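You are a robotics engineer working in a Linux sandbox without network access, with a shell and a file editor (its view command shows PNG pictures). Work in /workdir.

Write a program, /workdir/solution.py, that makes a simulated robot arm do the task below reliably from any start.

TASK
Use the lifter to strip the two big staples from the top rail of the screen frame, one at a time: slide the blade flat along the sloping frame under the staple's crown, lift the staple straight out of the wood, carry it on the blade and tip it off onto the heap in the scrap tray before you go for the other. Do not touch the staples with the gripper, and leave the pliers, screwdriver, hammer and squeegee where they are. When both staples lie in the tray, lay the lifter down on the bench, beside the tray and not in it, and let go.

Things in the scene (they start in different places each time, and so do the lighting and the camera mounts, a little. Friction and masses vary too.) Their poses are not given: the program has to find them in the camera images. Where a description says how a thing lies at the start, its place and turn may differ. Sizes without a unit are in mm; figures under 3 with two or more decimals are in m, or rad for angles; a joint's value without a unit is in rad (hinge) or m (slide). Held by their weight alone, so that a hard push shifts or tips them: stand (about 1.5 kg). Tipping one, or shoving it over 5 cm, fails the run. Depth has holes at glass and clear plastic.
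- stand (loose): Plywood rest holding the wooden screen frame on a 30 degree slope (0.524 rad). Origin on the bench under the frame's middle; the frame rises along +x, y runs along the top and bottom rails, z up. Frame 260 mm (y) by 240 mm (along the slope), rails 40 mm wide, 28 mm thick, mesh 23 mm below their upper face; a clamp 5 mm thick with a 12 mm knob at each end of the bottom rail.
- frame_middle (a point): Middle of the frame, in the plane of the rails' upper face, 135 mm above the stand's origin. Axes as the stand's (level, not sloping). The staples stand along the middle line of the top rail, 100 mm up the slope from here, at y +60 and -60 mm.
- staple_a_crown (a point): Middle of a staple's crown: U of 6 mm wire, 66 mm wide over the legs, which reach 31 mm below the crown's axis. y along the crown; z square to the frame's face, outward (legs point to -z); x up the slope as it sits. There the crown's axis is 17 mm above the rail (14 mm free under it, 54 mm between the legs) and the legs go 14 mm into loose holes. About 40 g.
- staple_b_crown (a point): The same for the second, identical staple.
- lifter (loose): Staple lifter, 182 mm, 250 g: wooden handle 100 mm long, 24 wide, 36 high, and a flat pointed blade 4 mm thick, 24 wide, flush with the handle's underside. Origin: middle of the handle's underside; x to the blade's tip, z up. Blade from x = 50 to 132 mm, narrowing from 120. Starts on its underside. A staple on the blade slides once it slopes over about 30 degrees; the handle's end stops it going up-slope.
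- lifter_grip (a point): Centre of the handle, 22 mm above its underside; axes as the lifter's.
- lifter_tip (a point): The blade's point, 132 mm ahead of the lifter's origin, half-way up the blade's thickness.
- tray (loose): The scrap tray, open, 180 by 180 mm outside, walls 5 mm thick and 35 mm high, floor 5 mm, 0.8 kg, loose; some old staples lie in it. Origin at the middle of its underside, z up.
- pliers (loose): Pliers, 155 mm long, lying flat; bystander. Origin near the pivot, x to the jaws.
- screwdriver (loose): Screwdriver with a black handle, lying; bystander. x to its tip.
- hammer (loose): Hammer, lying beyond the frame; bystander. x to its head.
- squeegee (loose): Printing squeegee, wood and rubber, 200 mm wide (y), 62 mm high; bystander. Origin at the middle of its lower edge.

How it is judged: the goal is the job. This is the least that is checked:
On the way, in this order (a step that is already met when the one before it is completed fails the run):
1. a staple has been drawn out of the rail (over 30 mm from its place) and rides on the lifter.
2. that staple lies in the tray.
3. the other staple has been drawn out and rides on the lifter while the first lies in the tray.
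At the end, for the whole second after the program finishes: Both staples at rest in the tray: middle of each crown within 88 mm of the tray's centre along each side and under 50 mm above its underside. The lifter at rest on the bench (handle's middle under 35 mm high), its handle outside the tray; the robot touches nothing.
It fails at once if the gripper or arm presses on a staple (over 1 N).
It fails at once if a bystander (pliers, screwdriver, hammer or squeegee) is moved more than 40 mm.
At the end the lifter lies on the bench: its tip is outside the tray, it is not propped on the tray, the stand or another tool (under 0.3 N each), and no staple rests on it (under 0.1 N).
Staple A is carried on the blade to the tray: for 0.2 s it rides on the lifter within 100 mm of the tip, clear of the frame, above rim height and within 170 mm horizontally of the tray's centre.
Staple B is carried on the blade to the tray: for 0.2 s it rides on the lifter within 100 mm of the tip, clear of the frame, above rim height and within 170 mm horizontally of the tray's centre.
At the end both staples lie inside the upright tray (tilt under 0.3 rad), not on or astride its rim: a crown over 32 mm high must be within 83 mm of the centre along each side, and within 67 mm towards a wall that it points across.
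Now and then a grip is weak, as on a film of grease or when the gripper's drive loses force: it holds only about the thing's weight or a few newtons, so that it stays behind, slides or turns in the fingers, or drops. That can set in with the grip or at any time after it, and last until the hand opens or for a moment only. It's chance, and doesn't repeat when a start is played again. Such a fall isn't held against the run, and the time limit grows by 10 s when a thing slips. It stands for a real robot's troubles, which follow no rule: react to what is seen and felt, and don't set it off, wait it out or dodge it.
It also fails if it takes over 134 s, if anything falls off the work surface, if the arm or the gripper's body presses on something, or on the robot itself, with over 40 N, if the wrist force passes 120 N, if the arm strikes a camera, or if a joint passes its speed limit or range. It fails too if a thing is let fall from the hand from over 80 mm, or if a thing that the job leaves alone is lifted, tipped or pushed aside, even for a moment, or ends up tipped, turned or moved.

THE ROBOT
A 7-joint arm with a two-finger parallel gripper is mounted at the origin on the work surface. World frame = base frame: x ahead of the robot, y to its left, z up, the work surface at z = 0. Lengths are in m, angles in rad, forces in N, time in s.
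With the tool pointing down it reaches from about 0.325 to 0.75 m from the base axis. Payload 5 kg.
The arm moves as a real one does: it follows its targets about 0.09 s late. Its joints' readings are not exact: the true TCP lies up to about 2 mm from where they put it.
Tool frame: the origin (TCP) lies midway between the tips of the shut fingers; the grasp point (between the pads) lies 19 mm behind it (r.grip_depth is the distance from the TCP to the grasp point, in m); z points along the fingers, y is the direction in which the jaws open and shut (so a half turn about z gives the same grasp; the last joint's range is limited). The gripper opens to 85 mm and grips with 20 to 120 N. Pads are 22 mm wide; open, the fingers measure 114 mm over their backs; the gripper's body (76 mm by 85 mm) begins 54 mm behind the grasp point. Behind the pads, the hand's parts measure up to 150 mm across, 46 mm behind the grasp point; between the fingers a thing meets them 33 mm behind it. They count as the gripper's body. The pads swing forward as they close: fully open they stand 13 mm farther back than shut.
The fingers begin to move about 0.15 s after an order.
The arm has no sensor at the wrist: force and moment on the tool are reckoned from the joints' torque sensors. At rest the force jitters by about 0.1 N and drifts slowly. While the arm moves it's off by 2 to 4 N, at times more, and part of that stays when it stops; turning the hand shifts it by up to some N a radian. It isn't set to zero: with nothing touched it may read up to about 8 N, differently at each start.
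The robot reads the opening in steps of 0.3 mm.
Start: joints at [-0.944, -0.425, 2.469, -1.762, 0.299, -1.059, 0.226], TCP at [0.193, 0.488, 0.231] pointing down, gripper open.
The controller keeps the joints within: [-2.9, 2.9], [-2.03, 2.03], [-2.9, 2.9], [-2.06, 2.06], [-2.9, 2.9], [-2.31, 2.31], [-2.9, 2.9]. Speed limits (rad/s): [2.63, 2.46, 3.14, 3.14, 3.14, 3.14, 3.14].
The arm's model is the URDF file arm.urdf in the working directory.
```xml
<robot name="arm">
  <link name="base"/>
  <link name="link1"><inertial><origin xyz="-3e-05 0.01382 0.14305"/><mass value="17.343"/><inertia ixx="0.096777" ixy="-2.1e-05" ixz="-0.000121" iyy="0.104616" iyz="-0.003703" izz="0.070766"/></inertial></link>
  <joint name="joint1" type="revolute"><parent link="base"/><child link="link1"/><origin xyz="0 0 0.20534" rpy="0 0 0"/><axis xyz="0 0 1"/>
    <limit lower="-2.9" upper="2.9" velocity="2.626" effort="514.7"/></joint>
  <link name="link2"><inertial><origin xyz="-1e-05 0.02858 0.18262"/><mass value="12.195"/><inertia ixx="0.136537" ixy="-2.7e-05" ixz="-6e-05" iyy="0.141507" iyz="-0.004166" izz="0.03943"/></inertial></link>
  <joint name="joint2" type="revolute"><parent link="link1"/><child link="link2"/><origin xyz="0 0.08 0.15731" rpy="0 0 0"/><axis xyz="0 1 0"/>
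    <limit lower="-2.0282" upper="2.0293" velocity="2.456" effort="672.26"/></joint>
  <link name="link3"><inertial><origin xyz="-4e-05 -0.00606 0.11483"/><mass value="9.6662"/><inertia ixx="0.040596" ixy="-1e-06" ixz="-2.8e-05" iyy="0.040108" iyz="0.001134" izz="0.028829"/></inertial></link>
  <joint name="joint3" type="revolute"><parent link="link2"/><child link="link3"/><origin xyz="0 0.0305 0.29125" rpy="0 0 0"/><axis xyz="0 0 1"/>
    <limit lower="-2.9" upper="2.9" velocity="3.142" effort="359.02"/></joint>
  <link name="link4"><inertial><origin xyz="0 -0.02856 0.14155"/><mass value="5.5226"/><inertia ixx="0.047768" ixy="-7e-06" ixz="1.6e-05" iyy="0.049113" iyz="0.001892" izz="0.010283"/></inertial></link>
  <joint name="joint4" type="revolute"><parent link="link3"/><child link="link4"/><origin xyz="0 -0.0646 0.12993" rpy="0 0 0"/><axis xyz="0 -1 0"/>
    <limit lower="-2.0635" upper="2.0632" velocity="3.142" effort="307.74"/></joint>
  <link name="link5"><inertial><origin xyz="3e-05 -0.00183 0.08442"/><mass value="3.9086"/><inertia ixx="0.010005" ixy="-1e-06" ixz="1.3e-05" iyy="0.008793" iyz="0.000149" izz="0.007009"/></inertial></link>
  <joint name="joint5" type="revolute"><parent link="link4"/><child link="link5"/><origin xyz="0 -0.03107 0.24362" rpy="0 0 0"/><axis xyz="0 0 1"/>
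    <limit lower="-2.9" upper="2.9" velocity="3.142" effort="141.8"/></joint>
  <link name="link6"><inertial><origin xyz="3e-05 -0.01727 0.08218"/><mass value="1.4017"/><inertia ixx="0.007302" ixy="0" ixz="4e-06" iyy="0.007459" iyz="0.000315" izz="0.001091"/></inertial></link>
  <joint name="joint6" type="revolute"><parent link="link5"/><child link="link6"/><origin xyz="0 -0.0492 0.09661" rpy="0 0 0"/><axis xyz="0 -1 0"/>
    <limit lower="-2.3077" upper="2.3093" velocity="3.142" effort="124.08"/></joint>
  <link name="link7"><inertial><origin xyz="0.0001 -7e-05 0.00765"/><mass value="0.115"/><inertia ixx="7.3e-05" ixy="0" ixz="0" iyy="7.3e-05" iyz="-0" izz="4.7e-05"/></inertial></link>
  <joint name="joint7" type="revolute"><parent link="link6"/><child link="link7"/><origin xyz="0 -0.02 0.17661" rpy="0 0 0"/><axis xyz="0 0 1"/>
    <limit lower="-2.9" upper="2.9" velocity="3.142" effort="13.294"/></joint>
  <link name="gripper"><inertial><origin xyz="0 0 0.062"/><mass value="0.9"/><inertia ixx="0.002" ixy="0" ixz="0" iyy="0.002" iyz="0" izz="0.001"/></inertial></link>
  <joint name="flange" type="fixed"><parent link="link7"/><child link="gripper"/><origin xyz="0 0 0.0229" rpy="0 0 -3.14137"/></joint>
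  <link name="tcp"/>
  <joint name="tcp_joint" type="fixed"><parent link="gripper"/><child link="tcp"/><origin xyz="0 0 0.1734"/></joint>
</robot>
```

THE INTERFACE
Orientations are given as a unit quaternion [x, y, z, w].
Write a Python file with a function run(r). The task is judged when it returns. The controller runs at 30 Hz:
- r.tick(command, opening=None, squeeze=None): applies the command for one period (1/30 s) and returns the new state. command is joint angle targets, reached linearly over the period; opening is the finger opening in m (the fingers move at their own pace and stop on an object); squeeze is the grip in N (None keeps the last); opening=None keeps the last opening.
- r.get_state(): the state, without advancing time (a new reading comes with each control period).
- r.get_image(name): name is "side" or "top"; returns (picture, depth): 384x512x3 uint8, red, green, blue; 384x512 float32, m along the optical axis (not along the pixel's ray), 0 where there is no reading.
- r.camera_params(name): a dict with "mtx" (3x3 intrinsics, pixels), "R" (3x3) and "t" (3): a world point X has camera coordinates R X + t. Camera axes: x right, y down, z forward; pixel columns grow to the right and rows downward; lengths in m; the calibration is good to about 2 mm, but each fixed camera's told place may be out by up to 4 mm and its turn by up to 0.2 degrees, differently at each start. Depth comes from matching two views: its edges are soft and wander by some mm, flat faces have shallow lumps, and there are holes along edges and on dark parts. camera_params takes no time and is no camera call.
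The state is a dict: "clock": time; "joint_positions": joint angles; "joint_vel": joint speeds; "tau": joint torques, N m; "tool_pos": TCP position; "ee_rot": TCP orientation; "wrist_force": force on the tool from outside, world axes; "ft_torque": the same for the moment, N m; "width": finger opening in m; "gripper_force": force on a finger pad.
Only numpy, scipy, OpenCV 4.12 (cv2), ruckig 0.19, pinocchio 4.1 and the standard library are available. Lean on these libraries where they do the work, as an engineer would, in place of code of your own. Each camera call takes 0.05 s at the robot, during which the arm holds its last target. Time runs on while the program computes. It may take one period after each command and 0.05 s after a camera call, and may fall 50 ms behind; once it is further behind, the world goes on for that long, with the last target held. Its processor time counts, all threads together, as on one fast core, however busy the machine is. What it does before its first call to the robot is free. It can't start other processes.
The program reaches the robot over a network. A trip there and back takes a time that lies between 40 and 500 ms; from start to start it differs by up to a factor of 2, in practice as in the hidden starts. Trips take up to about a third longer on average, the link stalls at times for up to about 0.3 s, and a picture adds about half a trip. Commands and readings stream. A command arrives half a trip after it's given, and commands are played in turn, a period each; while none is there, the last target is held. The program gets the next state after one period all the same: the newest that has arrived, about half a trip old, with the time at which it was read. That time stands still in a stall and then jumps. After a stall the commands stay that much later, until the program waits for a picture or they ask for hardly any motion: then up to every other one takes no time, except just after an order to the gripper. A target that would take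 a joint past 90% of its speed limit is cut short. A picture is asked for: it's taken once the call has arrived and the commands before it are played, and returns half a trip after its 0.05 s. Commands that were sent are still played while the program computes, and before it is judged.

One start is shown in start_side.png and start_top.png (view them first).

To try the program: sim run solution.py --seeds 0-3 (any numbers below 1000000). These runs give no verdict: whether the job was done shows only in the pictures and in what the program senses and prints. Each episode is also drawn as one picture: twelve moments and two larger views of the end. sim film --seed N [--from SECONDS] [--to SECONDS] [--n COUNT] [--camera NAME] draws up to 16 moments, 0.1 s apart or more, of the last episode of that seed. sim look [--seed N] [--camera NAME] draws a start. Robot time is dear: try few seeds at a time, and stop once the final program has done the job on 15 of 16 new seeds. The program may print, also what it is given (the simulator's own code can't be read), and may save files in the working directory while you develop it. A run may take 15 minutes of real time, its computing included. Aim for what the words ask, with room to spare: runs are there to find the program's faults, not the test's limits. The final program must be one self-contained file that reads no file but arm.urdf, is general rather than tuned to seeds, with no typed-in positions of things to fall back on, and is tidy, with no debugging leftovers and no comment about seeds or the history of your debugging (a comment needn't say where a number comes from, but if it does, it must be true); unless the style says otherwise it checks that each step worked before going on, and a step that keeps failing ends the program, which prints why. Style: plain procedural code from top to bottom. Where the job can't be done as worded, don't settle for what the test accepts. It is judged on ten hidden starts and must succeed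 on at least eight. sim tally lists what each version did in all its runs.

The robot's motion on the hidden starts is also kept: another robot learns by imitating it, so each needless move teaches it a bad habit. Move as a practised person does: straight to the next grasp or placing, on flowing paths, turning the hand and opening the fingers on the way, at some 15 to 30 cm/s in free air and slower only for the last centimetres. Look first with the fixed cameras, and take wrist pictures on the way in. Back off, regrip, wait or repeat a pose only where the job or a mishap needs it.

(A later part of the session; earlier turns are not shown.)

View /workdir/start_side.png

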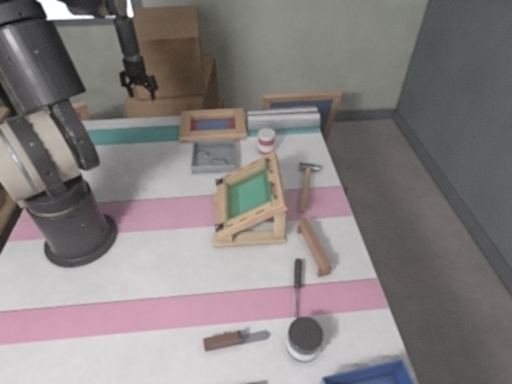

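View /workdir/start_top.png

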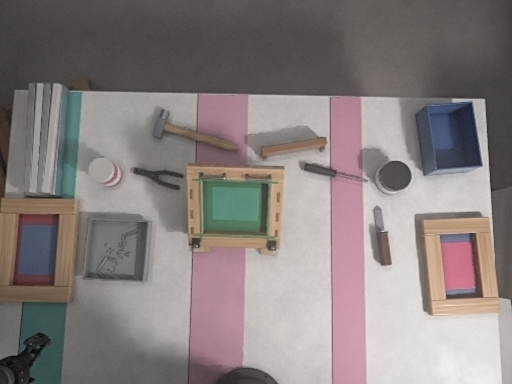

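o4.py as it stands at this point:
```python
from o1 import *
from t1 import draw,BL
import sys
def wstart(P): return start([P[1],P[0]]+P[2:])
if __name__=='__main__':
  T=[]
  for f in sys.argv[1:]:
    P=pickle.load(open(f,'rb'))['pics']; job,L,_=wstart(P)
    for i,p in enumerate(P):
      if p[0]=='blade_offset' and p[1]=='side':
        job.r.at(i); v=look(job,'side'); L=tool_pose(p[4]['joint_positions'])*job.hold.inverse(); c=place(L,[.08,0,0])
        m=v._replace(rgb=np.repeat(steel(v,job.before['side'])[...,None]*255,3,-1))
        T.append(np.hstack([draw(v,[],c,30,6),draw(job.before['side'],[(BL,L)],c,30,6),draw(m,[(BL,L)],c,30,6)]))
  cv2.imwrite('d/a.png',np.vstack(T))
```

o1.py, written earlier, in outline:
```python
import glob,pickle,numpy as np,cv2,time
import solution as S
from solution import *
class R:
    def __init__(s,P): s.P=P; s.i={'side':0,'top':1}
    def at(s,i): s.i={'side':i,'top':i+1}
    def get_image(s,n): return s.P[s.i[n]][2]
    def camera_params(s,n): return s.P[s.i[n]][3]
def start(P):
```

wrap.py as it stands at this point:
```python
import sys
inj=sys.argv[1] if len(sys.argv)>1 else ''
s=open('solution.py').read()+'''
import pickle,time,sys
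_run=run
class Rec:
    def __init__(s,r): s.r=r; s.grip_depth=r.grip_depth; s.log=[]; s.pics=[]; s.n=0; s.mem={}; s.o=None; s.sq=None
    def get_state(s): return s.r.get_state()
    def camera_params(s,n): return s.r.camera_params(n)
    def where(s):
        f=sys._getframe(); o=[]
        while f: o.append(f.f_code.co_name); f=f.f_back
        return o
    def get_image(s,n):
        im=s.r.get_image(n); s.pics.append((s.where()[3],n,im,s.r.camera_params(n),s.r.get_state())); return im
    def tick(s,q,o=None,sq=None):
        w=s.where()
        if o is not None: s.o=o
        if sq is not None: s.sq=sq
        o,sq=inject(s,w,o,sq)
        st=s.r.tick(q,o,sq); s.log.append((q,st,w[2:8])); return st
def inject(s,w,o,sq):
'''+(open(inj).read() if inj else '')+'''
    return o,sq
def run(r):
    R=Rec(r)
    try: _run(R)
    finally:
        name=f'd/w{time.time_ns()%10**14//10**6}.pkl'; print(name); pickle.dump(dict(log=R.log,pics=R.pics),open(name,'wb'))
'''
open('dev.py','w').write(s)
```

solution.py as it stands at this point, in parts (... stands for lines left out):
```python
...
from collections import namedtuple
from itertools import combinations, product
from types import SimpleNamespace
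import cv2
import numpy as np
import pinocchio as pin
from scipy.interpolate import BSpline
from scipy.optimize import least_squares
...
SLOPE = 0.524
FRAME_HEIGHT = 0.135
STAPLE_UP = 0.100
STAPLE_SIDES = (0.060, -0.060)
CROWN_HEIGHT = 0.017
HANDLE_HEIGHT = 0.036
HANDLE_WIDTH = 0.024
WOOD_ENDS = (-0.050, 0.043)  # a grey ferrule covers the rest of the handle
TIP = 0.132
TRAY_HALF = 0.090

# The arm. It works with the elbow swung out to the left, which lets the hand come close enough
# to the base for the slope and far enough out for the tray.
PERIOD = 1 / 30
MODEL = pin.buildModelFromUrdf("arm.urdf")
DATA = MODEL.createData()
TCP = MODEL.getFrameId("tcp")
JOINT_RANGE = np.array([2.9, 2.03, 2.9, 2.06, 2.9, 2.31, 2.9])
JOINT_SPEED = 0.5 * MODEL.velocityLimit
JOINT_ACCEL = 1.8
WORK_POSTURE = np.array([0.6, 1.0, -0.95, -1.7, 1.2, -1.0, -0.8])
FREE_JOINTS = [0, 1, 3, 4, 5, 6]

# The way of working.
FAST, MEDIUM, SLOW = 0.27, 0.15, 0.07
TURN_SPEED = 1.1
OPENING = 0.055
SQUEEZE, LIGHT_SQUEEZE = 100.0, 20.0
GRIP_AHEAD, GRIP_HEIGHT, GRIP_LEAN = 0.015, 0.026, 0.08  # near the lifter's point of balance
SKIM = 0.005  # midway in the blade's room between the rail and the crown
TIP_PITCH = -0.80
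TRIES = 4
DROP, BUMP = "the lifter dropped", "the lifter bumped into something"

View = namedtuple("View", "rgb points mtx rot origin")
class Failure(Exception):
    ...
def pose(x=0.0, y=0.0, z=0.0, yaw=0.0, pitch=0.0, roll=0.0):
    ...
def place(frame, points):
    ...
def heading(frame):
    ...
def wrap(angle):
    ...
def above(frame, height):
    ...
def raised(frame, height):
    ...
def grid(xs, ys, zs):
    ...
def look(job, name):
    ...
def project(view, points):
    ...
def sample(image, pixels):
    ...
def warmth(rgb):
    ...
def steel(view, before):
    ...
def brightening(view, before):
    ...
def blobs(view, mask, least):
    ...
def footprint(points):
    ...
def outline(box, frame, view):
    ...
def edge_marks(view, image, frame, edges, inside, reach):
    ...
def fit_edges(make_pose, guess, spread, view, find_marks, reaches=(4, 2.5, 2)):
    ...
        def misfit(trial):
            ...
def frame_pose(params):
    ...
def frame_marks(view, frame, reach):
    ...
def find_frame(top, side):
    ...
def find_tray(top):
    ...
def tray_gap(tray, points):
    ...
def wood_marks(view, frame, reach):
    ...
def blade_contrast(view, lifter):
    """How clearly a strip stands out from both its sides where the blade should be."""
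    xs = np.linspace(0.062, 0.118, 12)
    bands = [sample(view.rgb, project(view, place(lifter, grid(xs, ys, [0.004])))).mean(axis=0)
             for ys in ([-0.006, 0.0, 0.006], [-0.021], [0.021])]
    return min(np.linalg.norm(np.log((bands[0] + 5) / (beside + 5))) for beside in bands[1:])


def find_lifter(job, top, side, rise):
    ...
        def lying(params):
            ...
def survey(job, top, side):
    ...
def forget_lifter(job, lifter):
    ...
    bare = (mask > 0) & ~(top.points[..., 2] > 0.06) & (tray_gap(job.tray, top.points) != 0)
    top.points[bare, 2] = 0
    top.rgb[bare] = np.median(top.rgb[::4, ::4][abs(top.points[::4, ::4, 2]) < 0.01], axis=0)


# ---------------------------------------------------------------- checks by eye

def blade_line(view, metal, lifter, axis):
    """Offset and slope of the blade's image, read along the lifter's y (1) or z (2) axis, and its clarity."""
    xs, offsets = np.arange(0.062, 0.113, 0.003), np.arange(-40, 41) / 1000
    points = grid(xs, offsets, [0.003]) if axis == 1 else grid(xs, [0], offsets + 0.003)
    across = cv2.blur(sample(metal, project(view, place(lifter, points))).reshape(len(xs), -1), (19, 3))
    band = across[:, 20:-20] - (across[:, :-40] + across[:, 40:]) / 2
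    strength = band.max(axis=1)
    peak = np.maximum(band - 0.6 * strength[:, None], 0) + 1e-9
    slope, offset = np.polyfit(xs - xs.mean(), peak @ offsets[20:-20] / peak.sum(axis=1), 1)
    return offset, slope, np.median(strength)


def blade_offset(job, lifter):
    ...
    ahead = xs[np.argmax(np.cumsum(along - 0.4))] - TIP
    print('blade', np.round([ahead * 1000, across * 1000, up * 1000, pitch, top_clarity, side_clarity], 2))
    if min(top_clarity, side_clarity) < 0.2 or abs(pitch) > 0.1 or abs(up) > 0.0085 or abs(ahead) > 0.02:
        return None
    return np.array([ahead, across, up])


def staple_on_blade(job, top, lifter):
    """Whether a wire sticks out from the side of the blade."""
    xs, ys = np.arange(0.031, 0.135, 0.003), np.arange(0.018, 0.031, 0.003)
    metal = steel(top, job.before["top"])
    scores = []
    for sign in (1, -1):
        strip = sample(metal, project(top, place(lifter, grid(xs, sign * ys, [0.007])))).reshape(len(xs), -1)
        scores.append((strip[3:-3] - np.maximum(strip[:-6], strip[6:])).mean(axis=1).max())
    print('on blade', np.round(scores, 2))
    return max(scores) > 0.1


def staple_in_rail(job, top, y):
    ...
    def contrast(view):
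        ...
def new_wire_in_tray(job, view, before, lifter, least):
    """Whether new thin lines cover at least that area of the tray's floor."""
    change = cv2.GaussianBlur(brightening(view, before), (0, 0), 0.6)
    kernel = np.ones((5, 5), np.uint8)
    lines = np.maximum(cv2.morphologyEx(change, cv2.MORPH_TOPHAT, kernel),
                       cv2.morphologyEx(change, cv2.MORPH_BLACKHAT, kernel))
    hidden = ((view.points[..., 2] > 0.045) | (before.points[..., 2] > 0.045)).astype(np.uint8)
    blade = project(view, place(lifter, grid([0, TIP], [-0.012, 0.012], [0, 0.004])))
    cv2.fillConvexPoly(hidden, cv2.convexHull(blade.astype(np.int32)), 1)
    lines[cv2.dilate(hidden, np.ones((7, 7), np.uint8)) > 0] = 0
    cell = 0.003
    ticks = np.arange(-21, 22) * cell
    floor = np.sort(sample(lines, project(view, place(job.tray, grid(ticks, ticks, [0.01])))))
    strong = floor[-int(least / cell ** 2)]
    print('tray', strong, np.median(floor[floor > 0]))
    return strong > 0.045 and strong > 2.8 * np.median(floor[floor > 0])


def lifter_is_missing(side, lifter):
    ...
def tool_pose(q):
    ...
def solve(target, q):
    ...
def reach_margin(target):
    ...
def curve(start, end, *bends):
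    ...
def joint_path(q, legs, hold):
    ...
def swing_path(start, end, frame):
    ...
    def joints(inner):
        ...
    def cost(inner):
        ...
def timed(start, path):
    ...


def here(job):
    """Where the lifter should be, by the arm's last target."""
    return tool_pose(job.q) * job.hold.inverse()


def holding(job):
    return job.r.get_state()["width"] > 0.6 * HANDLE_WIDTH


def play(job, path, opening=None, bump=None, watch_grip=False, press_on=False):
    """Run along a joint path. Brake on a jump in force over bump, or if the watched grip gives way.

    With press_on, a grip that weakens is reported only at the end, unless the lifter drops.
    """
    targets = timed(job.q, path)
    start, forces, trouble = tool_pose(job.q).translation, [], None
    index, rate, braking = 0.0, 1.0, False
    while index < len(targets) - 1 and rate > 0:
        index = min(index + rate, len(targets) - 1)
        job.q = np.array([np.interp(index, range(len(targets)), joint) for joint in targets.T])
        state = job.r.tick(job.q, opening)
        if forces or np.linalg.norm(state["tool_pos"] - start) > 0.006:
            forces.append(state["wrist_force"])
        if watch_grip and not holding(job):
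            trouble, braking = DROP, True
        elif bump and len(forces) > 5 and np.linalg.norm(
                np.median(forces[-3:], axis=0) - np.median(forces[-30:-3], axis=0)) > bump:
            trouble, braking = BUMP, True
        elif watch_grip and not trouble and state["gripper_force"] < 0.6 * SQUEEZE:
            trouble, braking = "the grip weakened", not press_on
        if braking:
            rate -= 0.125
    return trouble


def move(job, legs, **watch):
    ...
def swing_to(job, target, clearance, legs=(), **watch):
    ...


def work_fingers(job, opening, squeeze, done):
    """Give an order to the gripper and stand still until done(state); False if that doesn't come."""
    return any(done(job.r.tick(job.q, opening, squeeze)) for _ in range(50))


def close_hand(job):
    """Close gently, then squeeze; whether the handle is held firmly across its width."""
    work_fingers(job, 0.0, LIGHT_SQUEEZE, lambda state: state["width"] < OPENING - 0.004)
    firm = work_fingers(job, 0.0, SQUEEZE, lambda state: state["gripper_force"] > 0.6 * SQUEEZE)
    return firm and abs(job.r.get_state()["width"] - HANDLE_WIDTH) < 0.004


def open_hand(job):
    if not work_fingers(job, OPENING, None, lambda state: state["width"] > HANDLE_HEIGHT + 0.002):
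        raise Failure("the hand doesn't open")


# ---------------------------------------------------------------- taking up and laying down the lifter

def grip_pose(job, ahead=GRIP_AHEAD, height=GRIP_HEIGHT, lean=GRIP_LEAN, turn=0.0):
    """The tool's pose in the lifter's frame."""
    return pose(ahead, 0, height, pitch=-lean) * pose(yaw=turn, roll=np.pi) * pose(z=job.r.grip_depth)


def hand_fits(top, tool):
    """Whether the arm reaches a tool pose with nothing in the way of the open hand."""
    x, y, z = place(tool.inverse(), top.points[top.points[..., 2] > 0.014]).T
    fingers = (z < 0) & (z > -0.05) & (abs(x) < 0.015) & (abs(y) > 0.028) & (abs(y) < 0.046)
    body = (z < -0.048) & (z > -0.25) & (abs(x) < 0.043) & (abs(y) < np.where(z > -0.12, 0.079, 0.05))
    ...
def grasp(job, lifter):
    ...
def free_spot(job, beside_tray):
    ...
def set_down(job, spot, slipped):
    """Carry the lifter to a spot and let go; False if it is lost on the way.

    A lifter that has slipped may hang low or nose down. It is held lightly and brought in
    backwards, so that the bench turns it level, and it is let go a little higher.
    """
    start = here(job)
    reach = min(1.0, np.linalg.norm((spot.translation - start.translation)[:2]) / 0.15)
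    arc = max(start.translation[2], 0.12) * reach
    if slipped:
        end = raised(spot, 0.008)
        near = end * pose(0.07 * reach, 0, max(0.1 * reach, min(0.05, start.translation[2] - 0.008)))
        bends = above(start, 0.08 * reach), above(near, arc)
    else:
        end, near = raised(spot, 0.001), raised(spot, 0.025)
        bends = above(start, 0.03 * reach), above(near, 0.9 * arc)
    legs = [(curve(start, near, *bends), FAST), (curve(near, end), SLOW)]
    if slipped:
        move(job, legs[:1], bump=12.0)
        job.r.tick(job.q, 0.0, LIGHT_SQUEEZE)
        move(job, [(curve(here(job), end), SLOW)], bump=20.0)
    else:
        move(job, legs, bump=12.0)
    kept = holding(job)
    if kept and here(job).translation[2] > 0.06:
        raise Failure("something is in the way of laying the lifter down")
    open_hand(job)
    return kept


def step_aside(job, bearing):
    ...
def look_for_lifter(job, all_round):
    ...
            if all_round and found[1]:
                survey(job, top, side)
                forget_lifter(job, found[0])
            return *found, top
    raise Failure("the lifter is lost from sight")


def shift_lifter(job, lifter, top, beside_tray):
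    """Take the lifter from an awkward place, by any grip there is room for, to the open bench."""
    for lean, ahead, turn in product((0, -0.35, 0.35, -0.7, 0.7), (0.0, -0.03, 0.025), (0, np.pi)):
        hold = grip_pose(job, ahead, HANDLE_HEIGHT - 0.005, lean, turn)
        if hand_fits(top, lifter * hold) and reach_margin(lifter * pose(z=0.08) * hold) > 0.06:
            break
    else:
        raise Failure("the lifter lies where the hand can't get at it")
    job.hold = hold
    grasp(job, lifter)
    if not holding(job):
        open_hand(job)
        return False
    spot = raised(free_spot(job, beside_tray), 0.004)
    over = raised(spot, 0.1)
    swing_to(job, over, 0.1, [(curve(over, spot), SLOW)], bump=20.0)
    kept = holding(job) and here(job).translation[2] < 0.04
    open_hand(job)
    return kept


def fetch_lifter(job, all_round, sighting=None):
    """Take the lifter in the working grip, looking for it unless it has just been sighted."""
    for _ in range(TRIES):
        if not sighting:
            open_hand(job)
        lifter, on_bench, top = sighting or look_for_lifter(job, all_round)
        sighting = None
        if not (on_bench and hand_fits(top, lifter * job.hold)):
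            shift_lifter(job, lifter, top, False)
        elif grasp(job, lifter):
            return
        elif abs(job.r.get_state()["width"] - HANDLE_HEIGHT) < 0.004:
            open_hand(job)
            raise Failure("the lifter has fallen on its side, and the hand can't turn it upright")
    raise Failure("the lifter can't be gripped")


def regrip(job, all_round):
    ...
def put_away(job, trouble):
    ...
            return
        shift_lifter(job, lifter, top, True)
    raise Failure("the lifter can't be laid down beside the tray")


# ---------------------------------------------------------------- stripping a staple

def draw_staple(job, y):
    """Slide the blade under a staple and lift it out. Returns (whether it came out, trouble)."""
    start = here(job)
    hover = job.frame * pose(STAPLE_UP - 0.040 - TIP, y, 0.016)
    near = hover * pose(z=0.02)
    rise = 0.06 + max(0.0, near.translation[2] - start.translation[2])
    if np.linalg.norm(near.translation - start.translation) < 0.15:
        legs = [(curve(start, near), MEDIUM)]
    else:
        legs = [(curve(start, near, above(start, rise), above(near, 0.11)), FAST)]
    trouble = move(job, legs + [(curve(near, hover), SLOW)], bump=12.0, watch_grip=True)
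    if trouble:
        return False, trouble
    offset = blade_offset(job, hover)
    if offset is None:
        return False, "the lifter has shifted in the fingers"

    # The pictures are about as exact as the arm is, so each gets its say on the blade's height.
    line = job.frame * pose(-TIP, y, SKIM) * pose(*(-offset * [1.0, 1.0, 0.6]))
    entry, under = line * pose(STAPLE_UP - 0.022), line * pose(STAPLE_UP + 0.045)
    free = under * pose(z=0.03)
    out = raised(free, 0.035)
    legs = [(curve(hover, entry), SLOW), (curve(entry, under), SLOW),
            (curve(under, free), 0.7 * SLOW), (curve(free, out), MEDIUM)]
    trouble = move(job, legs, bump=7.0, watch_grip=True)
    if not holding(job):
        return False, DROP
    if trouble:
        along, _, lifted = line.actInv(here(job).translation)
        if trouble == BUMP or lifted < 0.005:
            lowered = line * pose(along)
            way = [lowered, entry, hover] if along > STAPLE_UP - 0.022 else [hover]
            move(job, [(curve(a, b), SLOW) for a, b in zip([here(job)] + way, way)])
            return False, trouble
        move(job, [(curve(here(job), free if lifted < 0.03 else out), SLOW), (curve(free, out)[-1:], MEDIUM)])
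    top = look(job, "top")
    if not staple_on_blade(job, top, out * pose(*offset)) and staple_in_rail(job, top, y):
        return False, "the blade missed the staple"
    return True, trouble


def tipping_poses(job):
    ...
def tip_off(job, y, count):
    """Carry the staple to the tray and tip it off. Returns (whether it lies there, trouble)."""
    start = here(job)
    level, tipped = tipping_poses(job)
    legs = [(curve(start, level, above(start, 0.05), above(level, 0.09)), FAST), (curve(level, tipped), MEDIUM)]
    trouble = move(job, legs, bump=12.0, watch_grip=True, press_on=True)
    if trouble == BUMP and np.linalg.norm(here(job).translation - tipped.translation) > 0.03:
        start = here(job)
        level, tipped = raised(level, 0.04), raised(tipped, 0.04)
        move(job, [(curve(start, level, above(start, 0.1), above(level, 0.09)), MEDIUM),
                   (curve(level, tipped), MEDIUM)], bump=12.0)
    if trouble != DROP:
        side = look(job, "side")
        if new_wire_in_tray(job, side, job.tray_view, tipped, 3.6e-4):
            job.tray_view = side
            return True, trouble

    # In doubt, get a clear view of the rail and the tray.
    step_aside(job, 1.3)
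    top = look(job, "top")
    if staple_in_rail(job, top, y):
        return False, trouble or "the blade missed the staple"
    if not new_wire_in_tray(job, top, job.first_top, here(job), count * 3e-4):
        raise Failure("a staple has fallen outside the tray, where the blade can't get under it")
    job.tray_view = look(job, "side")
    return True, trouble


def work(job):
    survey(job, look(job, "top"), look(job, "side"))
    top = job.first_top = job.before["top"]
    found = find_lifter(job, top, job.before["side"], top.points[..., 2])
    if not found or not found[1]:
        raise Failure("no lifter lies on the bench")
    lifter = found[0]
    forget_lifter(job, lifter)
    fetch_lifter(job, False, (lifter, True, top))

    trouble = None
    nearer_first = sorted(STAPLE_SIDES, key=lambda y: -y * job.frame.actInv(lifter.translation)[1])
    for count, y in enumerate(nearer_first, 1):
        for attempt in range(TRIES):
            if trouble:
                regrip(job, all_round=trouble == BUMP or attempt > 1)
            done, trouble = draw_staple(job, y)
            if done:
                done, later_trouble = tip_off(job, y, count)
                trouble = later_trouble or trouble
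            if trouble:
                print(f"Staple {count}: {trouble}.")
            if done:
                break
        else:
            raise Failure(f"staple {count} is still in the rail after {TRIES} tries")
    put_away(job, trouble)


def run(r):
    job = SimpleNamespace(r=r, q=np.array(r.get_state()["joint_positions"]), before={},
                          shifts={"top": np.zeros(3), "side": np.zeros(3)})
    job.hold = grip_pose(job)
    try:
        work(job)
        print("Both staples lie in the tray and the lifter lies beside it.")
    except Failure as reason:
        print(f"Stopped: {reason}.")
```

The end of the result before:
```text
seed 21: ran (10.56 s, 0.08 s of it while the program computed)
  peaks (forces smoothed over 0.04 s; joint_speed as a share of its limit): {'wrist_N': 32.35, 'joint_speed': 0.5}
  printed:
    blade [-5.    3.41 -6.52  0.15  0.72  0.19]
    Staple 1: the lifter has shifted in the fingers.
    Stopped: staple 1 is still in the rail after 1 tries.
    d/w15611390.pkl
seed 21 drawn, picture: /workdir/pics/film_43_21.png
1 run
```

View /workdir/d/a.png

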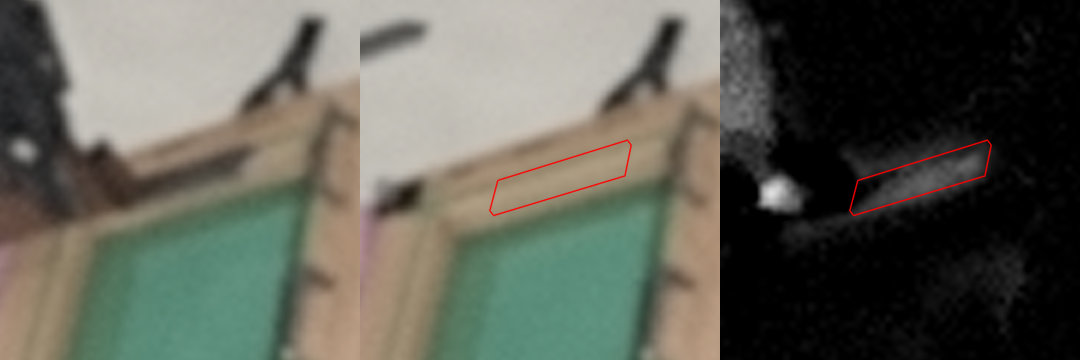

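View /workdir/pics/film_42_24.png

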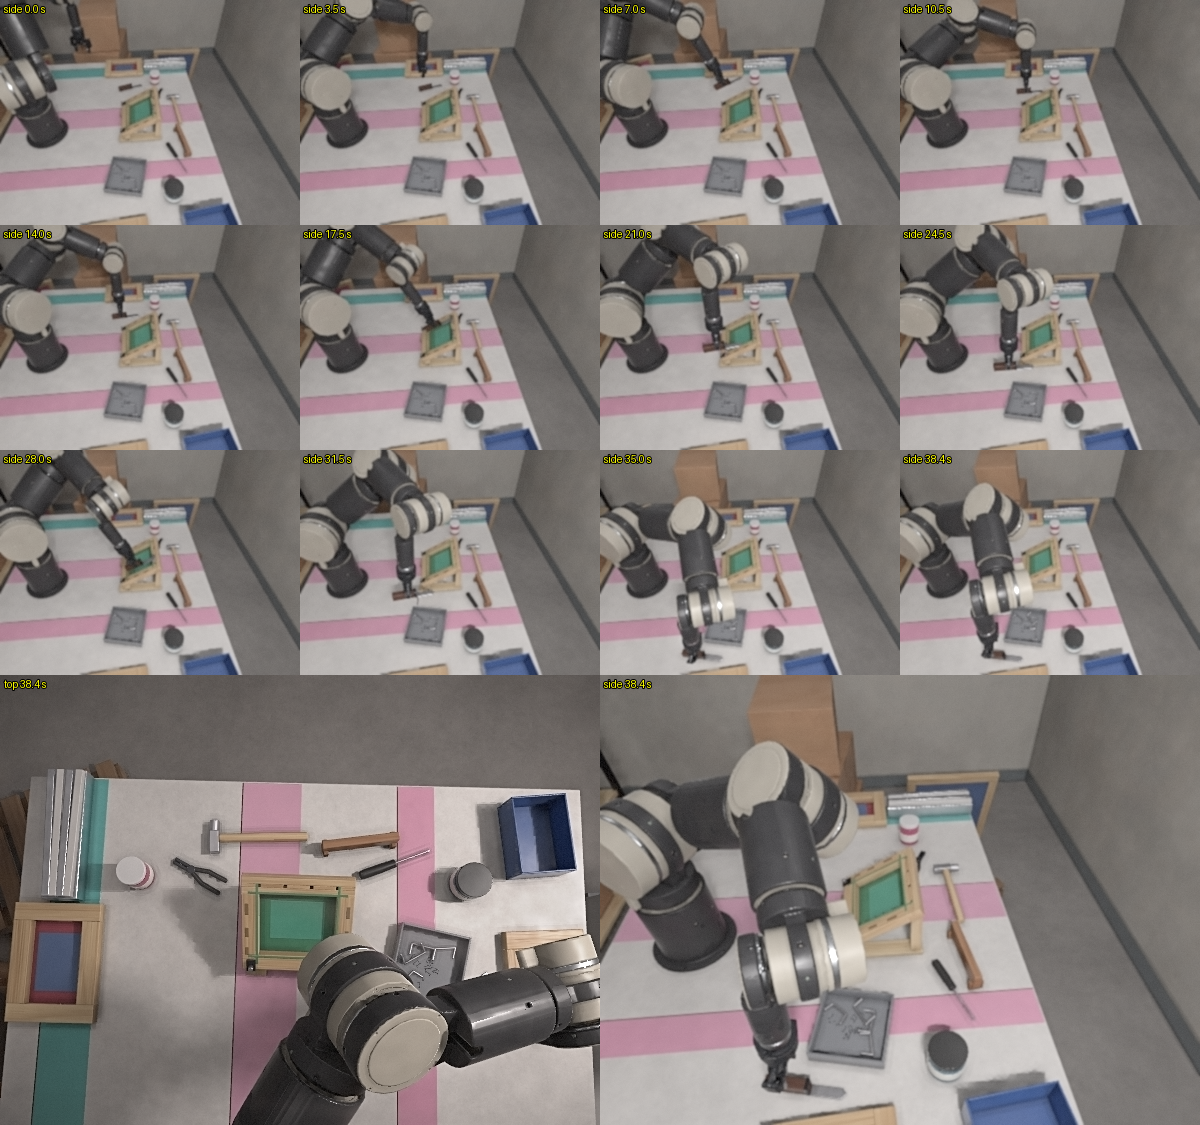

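```bash
cd /workdir; cat > o5.py <<'E'
from o4 import *
def steel2(view,before,mix):
    now,then=[rgb[..., ::2] - rgb[..., 1:2] for rgb in (view.rgb,before.rgb)]
    a,b=view.rgb.sum(-1,keepdims=True)+15,before.rgb.sum(-1,keepdims=True)+15
    g=np.median(a[::4,::4]/b[::4,::4])
    now=now/(a**(1-mix)*(g*b)**mix); then=then/b
    power=(then*then).sum(-1)
    return np.clip((power-(now*then).sum(-1))/(power+.025**2),0,1)
for f in sorted(glob.glob('d/[rpw]*.pkl')):
    D=pickle.load(open(f,'rb')); P=D['pics']
    job,L,_=wstart(P) if 'w' in f else start(P); hold=pin.SE3(D['hold']) if 'hold' in D else job.hold
    for i,p in enumerate(P):
      if p[0] in('blade_offset','aim') and p[1]=='side':
        job.r.at(i); side,top=look(job,'side'),look(job,'top'); L=tool_pose(p[4]['joint_positions'])*hold.inverse()
        ac=blade_line(top,steel(top,job.before['top']),L,1)[0]; L=L*pose(y=ac)
        o=[np.array(blade_line(side,steel2(side,job.before['side'],m),L,2))*[1000,1,1] for m in (0,.5,1)]
        px=project(top,place(L,grid(np.linspace(.065,.115,12),[-.002,.002],[.004]))); Q=place(L.inverse(),sample(top.points,px)); Q=Q[~np.isnan(Q[:,2])]
        dz=np.polyfit(Q[:,0]-.087,Q[:,2]-.004,1)[::-1]*[1000,1] if len(Q)>3 else 0
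        print(f[2],'%+.2f %+.2f'%(job.frame.actInv(L.translation)[1],heading(job.frame)),*[x.round(2) for x in o],'depth',np.round(dz,2),len(Q))
E
python3 o5.py
```

```text
p +0.06 -0.14 [-8.92 -0.1   0.41] [-6.83 -0.1   0.37] [-4.26 -0.09  0.36] depth [-9.06 -0.02] 24
p -0.06 +0.11 [ 1.2  -0.01  0.52] [ 1.62 -0.01  0.48] [ 2.09 -0.01  0.44] depth [-2.29 -0.11] 22
p -0.06 +0.13 [-3.24 -0.01  0.52] [-2.99  0.    0.45] [-2.67  0.02  0.39] depth [-4.8  -0.05] 22
p +0.07 -0.02 [1.64 0.13 0.01] [2.38 0.33 0.01] [4.33 0.47 0.01] depth [-32.83  -0.03] 24
p +0.06 -0.11 [-1.12  0.01  0.42] [-0.4   0.    0.45] [ 0.22 -0.01  0.48] depth [-5.98 -0.02] 24
p +0.06 -0.01 [-3.54  0.01  0.48] [-2.41 -0.    0.45] [-1.09 -0.01  0.43] depth [-3.4  -0.07] 24
p -0.06 -0.09 [ 0.44 -0.05  0.45] [ 1.25 -0.04  0.44] [ 1.77 -0.02  0.44] depth [-3.95 -0.05] 22
r +0.06 -0.22 [-4.4  -0.02  0.43] [-2.68 -0.    0.45] [-1.27  0.    0.46] depth [-7.07  0.06] 24
r -0.06 -0.22 [-2.44  0.02  0.54] [-2.23  0.02  0.48] [-1.93  0.03  0.44] depth [-7.26  0.02] 22
r -0.06 +0.07 [-2.64  0.05  0.56] [-1.51  0.03  0.4 ] [-0.06 -0.    0.29] depth [-3.15  0.  ] 24
r +0.06 +0.07 [-4.48  0.05  0.58] [-4.13  0.05  0.42] [-3.14  0.04  0.28] depth [-4.75 -0.07] 24
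r +0.06 +0.13 [-1.88 -0.01  0.53] [-0.9  -0.    0.52] [ 0.11 -0.    0.52] depth [-2.36  0.1 ] 22
r -0.06 +0.13 [0.51 0.02 0.56] [0.76 0.01 0.5 ] [1.13 0.   0.45] depth [-4.64  0.1 ] 24
r +0.06 -0.12 [-0.26 -0.03  0.41] [ 1.27 -0.03  0.41] [ 2.52 -0.03  0.41] depth [-6.14  0.12] 24
r -0.06 -0.12 [ 2.28 -0.08  0.46] [ 2.79 -0.06  0.44] [ 3.07 -0.04  0.43] depth [-3.55  0.03] 24
r +0.06 +0.05 [-3.88  0.    0.58] [-2.23 -0.01  0.5 ] [ 0.01 -0.01  0.45] depth [-3.22  0.03] 24
r -0.06 +0.05 [-0.68  0.    0.57] [-0.52  0.    0.51] [-0.33  0.    0.44] depth [-5.67  0.04] 21
r -0.06 -0.04 [ 1.24 -0.02  0.49] [ 1.81 -0.02  0.47] [ 2.39 -0.02  0.44] depth [-0.66  0.09] 24
r +0.06 -0.04 [-2.38  0.02  0.45] [-1.08  0.02  0.47] [0.04 0.01 0.49] depth [-2.22 -0.01] 24
r -0.06 -0.01 [1.22 0.02 0.56] [1.82 0.02 0.49] [2.61 0.01 0.44] depth [-3.69 -0.06] 24
r +0.06 -0.01 [-5.2   0.03  0.45] [-3.61  0.03  0.43] [-2.03  0.02  0.41] depth [-4.66 -0.08] 23
r -0.06 -0.02 [1.76 0.03 0.45] [2.31 0.02 0.43] [2.86 0.02 0.41] depth [-2.23  0.09] 23
r +0.06 -0.02 [-2.56  0.01  0.37] [-0.62  0.    0.39] [ 1.   -0.01  0.41] depth [-3.8   0.02] 24
r -0.07 -0.08 [3.27 0.02 0.46] [2.86 0.01 0.41] [2.35 0.01 0.37] depth [-2.38 -0.05] 24
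r +0.06 -0.08 [-1.17  0.02  0.45] [0.38 0.01 0.43] [1.99 0.   0.43] depth [-4.47 -0.06] 24
r +0.06 +0.12 [-2.13  0.03  0.44] [-0.56  0.02  0.41] [1.27 0.   0.4 ] depth [-4.09 -0.09] 24
r -0.06 +0.12 [-1.34  0.02  0.47] [-0.59  0.02  0.45] [0.21 0.02 0.43] depth [-1.9  -0.16] 24
r -0.08 +0.06 [-9.66  0.15  0.02] [-11.37  -0.12   0.02] [-11.11  -0.18   0.02] depth [-35.2   -0.08] 24
r +0.06 +0.06 [-10.33  -0.47   0.01] [-10.44  -0.48   0.  ] [-13.38  -0.15   0.  ] depth [-34.98   0.  ] 24
r +0.06 -0.13 [-6.35  0.03  0.38] [-4.79  0.02  0.38] [-3.16  0.01  0.38] depth [-7.38  0.  ] 24
r -0.06 -0.13 [-2.51 -0.    0.51] [-2.31  0.01  0.48] [-2.08  0.01  0.46] depth [-6.16 -0.05] 21
r -0.06 -0.25 [ 5.02 -0.03  0.51] [ 5.3  -0.04  0.44] [ 5.59 -0.06  0.37] depth [-2.96  0.03] 23
r +0.06 -0.25 [ 3.16 -0.07  0.47] [ 4.24 -0.06  0.46] [ 5.3  -0.06  0.44] depth [-0.77 -0.05] 24
w +0.06 -0.28 [-7.29  0.14  0.19] [-3.12  0.03  0.3 ] [-1.83  0.    0.38] depth [-3.78  0.14] 24
```

```bash
cd /workdir; python3 - <<'E'
s=open('solution.py').read()
i=s.index('def blade_line'); j=s.index('def staple_on_blade')
s=s[:i]+'''def blade_offset(job, top, lifter):
    """How far the blade, held over the mesh, is from where it should be; None if it isn't there."""
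    metal = steel(top, job.before["top"])

    def under(image, xs, ys, z=0.0):
        return sample(image, project(top, place(lifter, grid(xs, ys, [BLADE_THICKNESS + z]))))

    xs, ys = np.arange(0.066, 0.117, 0.003), np.arange(-40, 41) / 1000
    profile = np.convolve(under(metal, xs, ys).reshape(len(xs), -1).mean(axis=0), np.ones(19) / 19, "same")
    band = profile[20:-20] - (profile[:-40] + profile[40:]) / 2
    if band.max() < 0.25:
        return None
    across = np.average(ys[20:-20], weights=np.maximum(band - 0.6 * band.max(), 0))
    heights = place(lifter.inverse(), under(top.points, xs, across + np.array([-0.002, 0.002])))[:, 2]
    heights = heights[np.isfinite(heights)]
    # Soft depth edges make the narrow blade read low against the mesh.
    up = heights.mean() - BLADE_THICKNESS + 0.0035 if len(heights) > 5 else 0.0
    xs = np.arange(TIP - 0.035, TIP + 0.035, 0.001)
    ahead = xs[np.argmax(np.cumsum(under(metal, xs, [across], up) - 0.4))] - TIP - 0.001
    print('blade', np.round([ahead * 1000, across * 1000, up * 1000, band.max(), len(heights)], 2))
    return np.array([ahead, across, up])


'''+s[j:]
s=s.replace("TIP = 0.132\n","TIP = 0.132\nBLADE_THICKNESS = 0.004\n").replace("grid(xs, ys, [0.004])","grid(xs, ys, [BLADE_THICKNESS])").replace("[0, 0.004])))","[0, BLADE_THICKNESS])))")
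s=s.replace('''    offset = blade_offset(job, hover)
    if offset is None:''','''    offset = blade_offset(job, look(job, "top"), hover)
    if offset is None or np.any(abs(offset) > [0.025, 0.018, 0.009 if regripped else 0.006]):''')
s=s.replace("def draw_staple(job, y):","def draw_staple(job, y, regripped):").replace("draw_staple(job, y)\n","draw_staple(job, y, attempt > 0)\n")
s=s.replace("The pictures are about as exact as the arm is","The picture is about as exact as the arm is")
open('solution.py','w').write(s)
E
python3 wrap.py; sim run dev.py --seeds 21,25,26,27 2>&1| sed -E 's/(\.[0-9]{3})[0-9]+/\1/g'
```

```text
seed 21: ran (30.91 s, 0.09 s of it while the program computed)
  peaks (forces smoothed over 0.04 s; joint_speed as a share of its limit): {'wrist_N': 32.25, 'joint_speed': 0.5}
  printed:
    blade [-1.    3.92  1.89  0.72 34.  ]
    on blade [0.16 0.27]
    tray 0.133 0.012
    blade [-1.   -0.18  1.86  0.66 34.  ]
    on blade [0.21 0.3 ]
    tray 0.134 0.011
    Both staples lie in the tray and the lifter lies beside it.
    d/w15707941.pkl
seed 25: ran (31.96 s, 0.11 s of it while the program computed)
  peaks (forces smoothed over 0.04 s; joint_speed as a share of its limit): {'wrist_N': 31.05, 'joint_speed': 0.45}
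  printed:
    blade [-4.   -0.75 -1.22  0.66 34.  ]
    on blade [0.13 0.35]
    tray 0.104 0.010
    blade [-3.    1.89  0.9   0.75 34.  ]
    on blade [0.07 0.21]
    tray 0.162 0.018
    Both staples lie in the tray and the lifter lies beside it.
    d/w15708923.pkl
seed 26: ran (31.74 s, 0.11 s of it while the program computed)
  peaks (forces smoothed over 0.04 s; joint_speed as a share of its limit): {'wrist_N': 33.36, 'joint_speed': 0.49}
  printed:
    blade [-3.   -2.3   0.92  0.69 34.  ]
    on blade [0.12 0.35]
    tray 0.166 0.034
    blade [-1.    0.96 -0.23  0.71 34.  ]
    on blade [0.17 0.31]
    tray 0.171 0.019
    Both staples lie in the tray and the lifter lies beside it.
    d/w15709621.pkl
seed 27: ran (34.48 s, 0.09 s of it while the program computed)
  peaks (forces smoothed over 0.04 s; joint_speed as a share of its limit): {'wrist_N': 34.57, 'joint_speed': 0.51}
  printed:
    Staple 1: the grip weakened.
    blade [ 5.   -1.19  1.6   0.68 34.  ]
    on blade [0.22 0.49]
    tray 0.142 0.014
    blade [ 6.   -3.43  2.54  0.75 34.  ]
    on blade [0.56 0.55]
    tray 0.137 0.011
    Both staples lie in the tray and the lifter lies beside it.
    d/w15716123.pkl
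seed 21 drawn, picture: /workdir/pics/film_47_21.png
seed 25 drawn, picture: /workdir/pics/film_47_25.png
seed 26 drawn, picture: /workdir/pics/film_47_26.png
seed 27 drawn, picture: /workdir/pics/film_47_27.png
4 run
```

```bash
cd /workdir; sed -i 's/BLADE_THICKNESS + 0.0035/BLADE_THICKNESS + 0.002/' solution.py; cat > o6.py <<'E'
from o1 import *
import sys
ims=[]
for f in sys.argv[1:]:
    D=pickle.load(open(f,'rb')); t=np.array([s['clock'] for _,s,_ in D['log']]); P=np.array([s['tool_pos'] for _,s,_ in D['log']]); F=np.array([s['wrist_force'] for _,s,_ in D['log']]); G=np.array([s['gripper_force'] for _,s,_ in D['log']])
    v=np.linalg.norm(P[3:]-P[:-3],axis=1)/np.maximum(t[3:]-t[:-3],1e-3)
    im=np.full((330,1800,3),255,np.uint8); k=1780/t[-1]
    for s in range(int(t[-1])+1): cv2.line(im,(int(s*k),0),(int(s*k),330),(230,230,230)); cv2.putText(im,str(s),(int(s*k),10),0,.35,(0,0,0))
    def pl(x,y,c): cv2.polylines(im,[np.c_[x*k,y].astype(np.int32)],False,c,1,cv2.LINE_AA)
    pl(t[1:-2],200-v*600,(0,0,0)); pl(t,200-P[:,2]*600,(0,160,0)); pl(t,200-G,(200,200,0))
    for a,c in enumerate([(0,0,255),(0,160,0),(255,0,0)]): pl(t,280-F[:,a]*4,c)
    ims.append(im)
cv2.imwrite('d/a.png',np.vstack(ims))
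E
python3 o6.py $(ls d/w*.pkl | tail -4)
```

View /workdir/d/a.png

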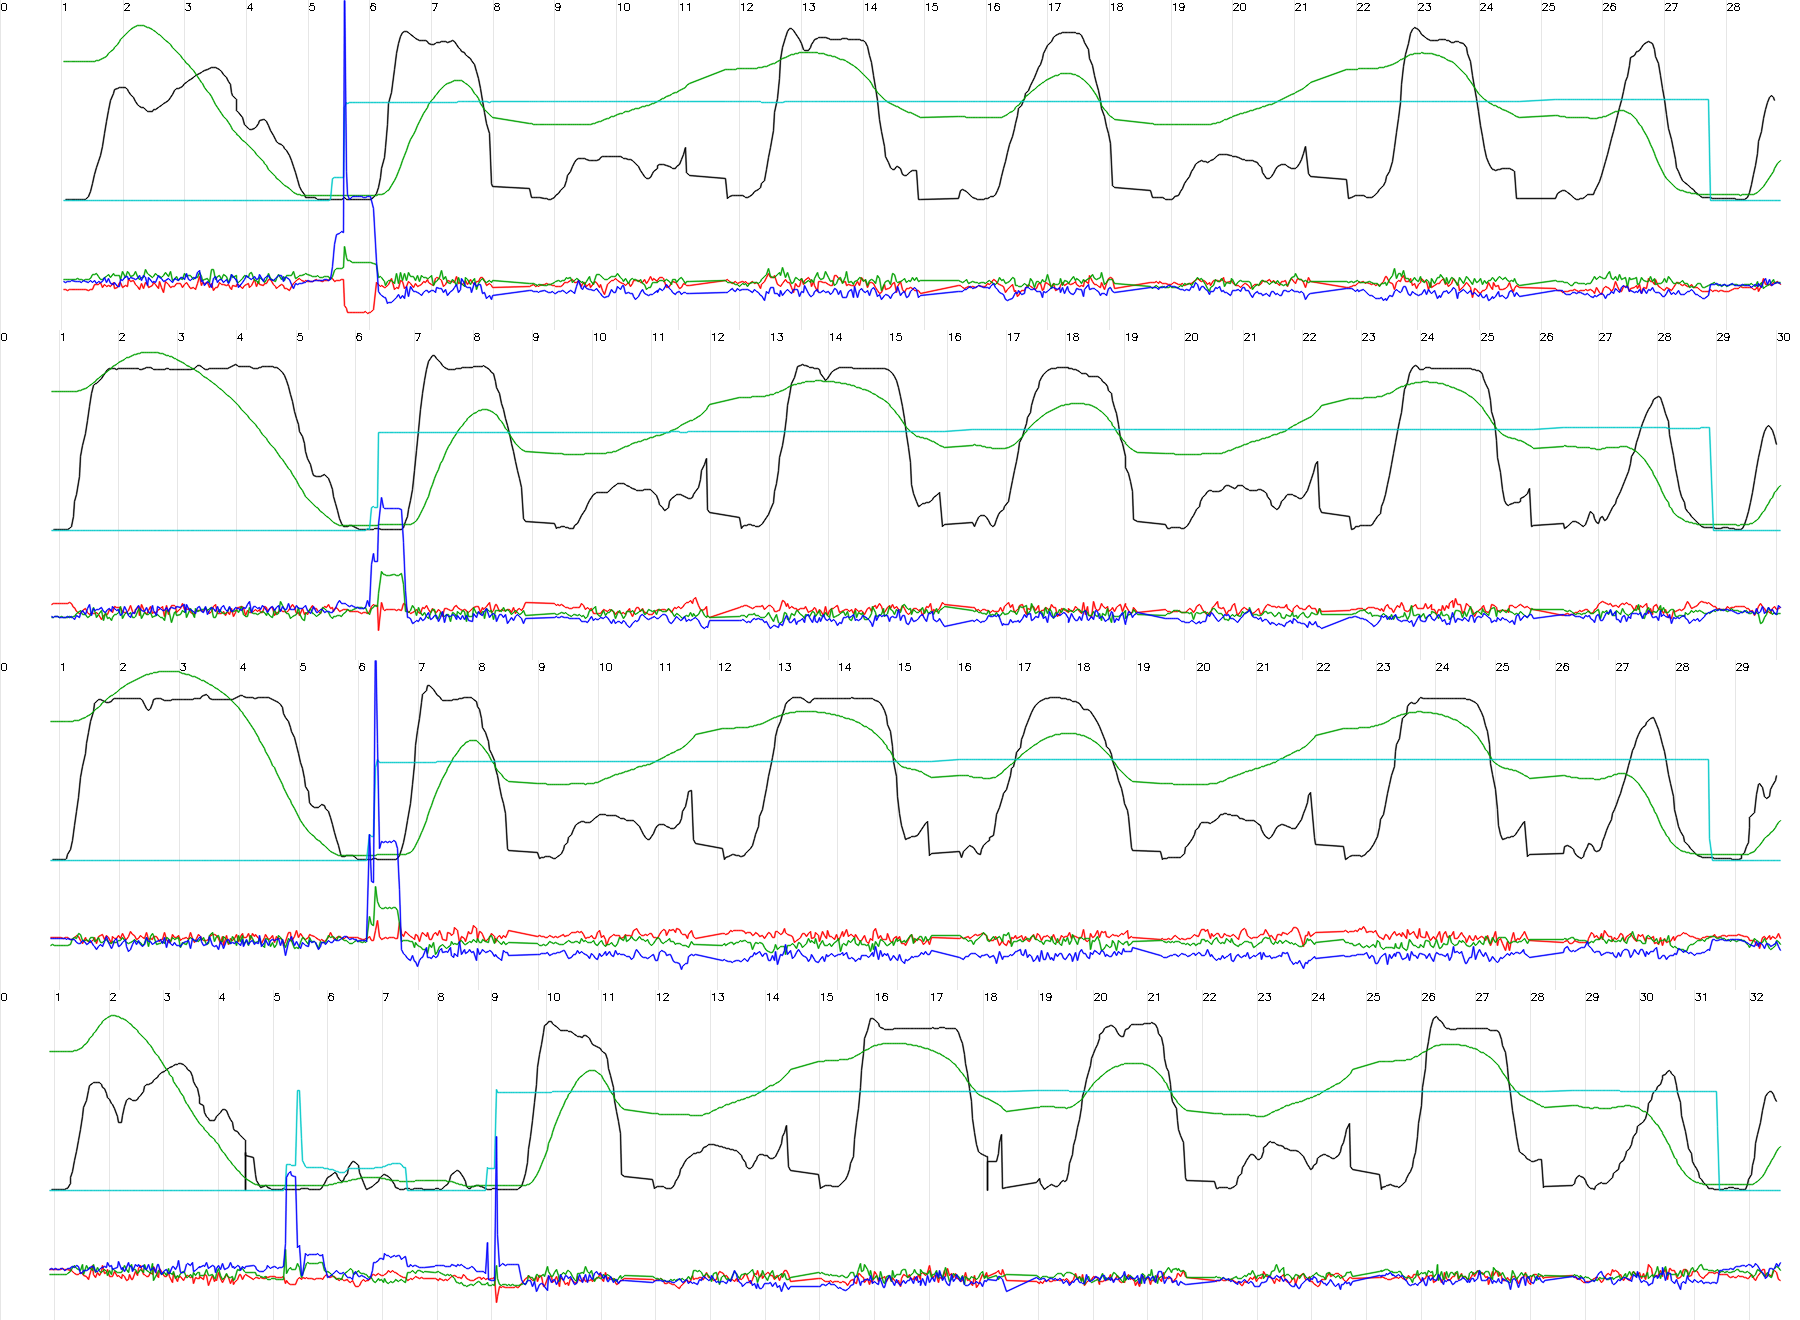

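```bash
cd /workdir; python3 - <<'E'
s=open('solution.py').read()
i=s.index('def play('); j=s.index('def move(')
s=s[:i]+'''def play(job, path, opening=None, bump=None, on_weak=None):
    """Run along a joint path, braking if the lifter drops or the force jumps by more than bump.

    on_weak says what to do if the grip's force sags: "brake", "report" it at the end, or nothing.
    """
    targets = timed(job.q, path)
    start, forces, trouble = tool_pose(job.q).translation, [], None
    index, rate, braking = 0.0, 1.0, False
    while index < len(targets) - 1 and rate > 0:
        index = min(index + rate, len(targets) - 1)
        job.q = np.array([np.interp(index, range(len(targets)), joint) for joint in targets.T])
        state = job.r.tick(job.q, opening)
        if forces or np.linalg.norm(state["tool_pos"] - start) > 0.006:
            forces.append(state["wrist_force"])
        if job.loaded and not holding(job):
            job.loaded, trouble, braking = False, DROP, True
        elif bump and trouble != DROP and len(forces) > 5 and np.linalg.norm(
                np.median(forces[-3:], axis=0) - np.median(forces[-30:-3], axis=0)) > bump:
            trouble, braking = BUMP, True
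        elif on_weak and not trouble and state["gripper_force"] < FIRM:
            trouble, braking = "the grip weakened", on_weak == "brake"
        if braking:
            rate -= 0.125
    return trouble


'''+s[j:]
i=s.index('def holding('); j=s.index('def play(')
s=s[:i]+s[j:]
s=s.replace('if job.loaded and not holding(job):','if job.loaded and state["width"] < 0.6 * HANDLE_WIDTH:').replace("holding(job)","job.loaded")
s=s.replace('watch_grip=True, press_on=True','on_weak="report"').replace('watch_grip=True','on_weak="brake"')
s=s.replace("SQUEEZE, LIGHT_SQUEEZE = 100.0, 20.0","LIGHT_SQUEEZE, FIRM, SQUEEZE = 20.0, 65.0, 100.0")
i=s.index('def close_hand('); j=s.index('# ---------------------------------------------------------------- taking up')
s=s[:i]+'''def close_hand(job):
    """Close gently, then squeeze; whether the handle is held firmly across its width."""
    work_fingers(job, 0.0, LIGHT_SQUEEZE, lambda state: state["width"] < OPENING - 0.004)
    for squeeze in np.linspace(LIGHT_SQUEEZE, SQUEEZE, 7):
        job.r.tick(job.q, 0.0, squeeze)
    firm = work_fingers(job, 0.0, SQUEEZE, lambda state: state["gripper_force"] > 0.85 * SQUEEZE
                        or state["width"] < 0.002)
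    width = job.r.get_state()["width"]
    job.loaded = firm and width > 0.6 * HANDLE_WIDTH
    return job.loaded and width < HANDLE_WIDTH + 0.004


def open_hand(job):
    job.loaded = False
    if not work_fingers(job, OPENING, None, lambda state: state["width"] > HANDLE_HEIGHT + 0.004):
        raise Failure("the hand doesn't open")


'''+s[j:]
s=s.replace("for _ in range(50))","for _ in range(40))")
s=s.replace('''    if slipped:
        move(job, legs[:1], bump=12.0)
        job.r.tick(job.q, 0.0, LIGHT_SQUEEZE)
        move(job, [(curve(here(job), end), SLOW)], bump=20.0)
    else:
        move(job, legs, bump=12.0)
''','''    move(job, legs[:1] if slipped else legs, bump=12.0)
    if slipped and job.loaded:
        job.r.tick(job.q, 0.0, LIGHT_SQUEEZE)
        move(job, [(curve(here(job), end), SLOW)], bump=20.0)
''')
s=s.replace("def shift_lifter(job, lifter, top, beside_tray):","def shift_lifter(job, lifter, on_bench, top, beside_tray):").replace("shift_lifter(job, lifter, top,","shift_lifter(job, lifter, on_bench, top,").replace("HANDLE_HEIGHT - 0.005, lean","GRIP_HEIGHT if on_bench else HANDLE_HEIGHT, lean")
s=s.replace('''        open_hand(job)
        return False
    spot = raised''','''        return
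    spot = raised''').replace('''    kept = job.loaded and here(job).translation[2] < 0.04
    open_hand(job)
    return kept
''','''    if job.loaded and here(job).translation[2] > 0.06:
        raise Failure("something is in the way of laying the lifter down")
''')
s=s.replace("before={},\n","loaded=False, before={},\n")
open('solution.py','w').write(s)
s=open('wrap.py').read()
s=s.replace("st=s.r.tick(q,o,sq); s.log","st=s.r.tick(q,o,sq); st=dict(st,gripper_force=100.,width=max(.0223,0) if st['width']>.02 else st['width']) if s.mem.get('spoof',0)>0 else st; s.mem['spoof']=s.mem.get('spoof',0)-1; s.log")
open('wrap.py','w').write(s)
E
cat > mkinj.sh <<'E'
# name function nth_tick open_ticks opening spoof
cat > inj.txt <<F
    if '$2' in w and 'regrip' not in w:
        s.n+=1
        if s.n==$3: print('INJECT $1'); s.mem['k']=$4; s.mem['spoof']=$6
    if s.mem.get('k',-1)>=0:
        s.mem['k']-=1
        return ($5 if s.mem['k']>=0 else 0.),sq
F
python3 wrap.py inj.txt; cp dev.py dev_$1.py
E
sh mkinj.sh a draw_staple 36 8 .034 0; sh mkinj.sh b draw_staple 85 8 .034 0; sh mkinj.sh c draw_staple 30 4 .0245 30; sh mkinj.sh d put_away 22 8 .034 0
(for x in "a 28" "b 29" "c 30" "d 31"; do set -- $x; sim run dev_$1.py --seeds $2-$2; done) 2>&1| sed -E 's/(\.[0-9]{3})[0-9]+/\1/g'
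```

```text
seed 28: ran (2.38 s)
  peaks (forces smoothed over 0.04 s; joint_speed as a share of its limit): {'wrist_N': 0.03, 'joint_speed': 0.0}
  printed:
    Stopped: the tray is not in sight.
    d/w15792938.pkl
1 run
seed 29: stopped at 17.46 s: the force at the wrist passed 120 N (17.46 s, 0.09 s of it while the program computed)
  peaks (forces smoothed over 0.04 s; joint_speed as a share of its limit): {'wrist_N': 124.0, 'joint_speed': 0.39}
  printed:
    blade [-3.   -1.78 -2.04  0.79 32.  ]
    INJECT b
    Staple 1: the grip weakened.
    d/w15813569.pkl
seed 29 drawn, picture: /workdir/pics/film_49_29.png
1 run
seed 30: ran (28.58 s, 0.23 s of it while the program computed)
  peaks (forces smoothed over 0.04 s; joint_speed as a share of its limit): {'wrist_N': 43.59, 'joint_speed': 0.51}
  printed:
    INJECT c
    Staple 1: the lifter dropped.
    Stopped: the lifter has fallen on its side, and the hand can't turn it upright.
    d/w15844199.pkl
seed 30 drawn, picture: /workdir/pics/film_50_30.png
1 run
seed 31: ran (35.58 s, 0.18 s of it while the program computed)
  peaks (forces smoothed over 0.04 s; joint_speed as a share of its limit): {'wrist_N': 35.31, 'joint_speed': 0.43}
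  printed:
    blade [-4.   -1.06 -5.54  0.8  34.  ]
    on blade [0.26 0.42]
    tray 0.094 0.014
    blade [-1.    2.16  2.54  0.73 34.  ]
    on blade [0.21 0.31]
    tray 0.100 0.016
    INJECT d
    Both staples lie in the tray and the lifter lies beside it.
    d/w15879540.pkl
seed 31 drawn, picture: /workdir/pics/film_51_31.png
1 run
```

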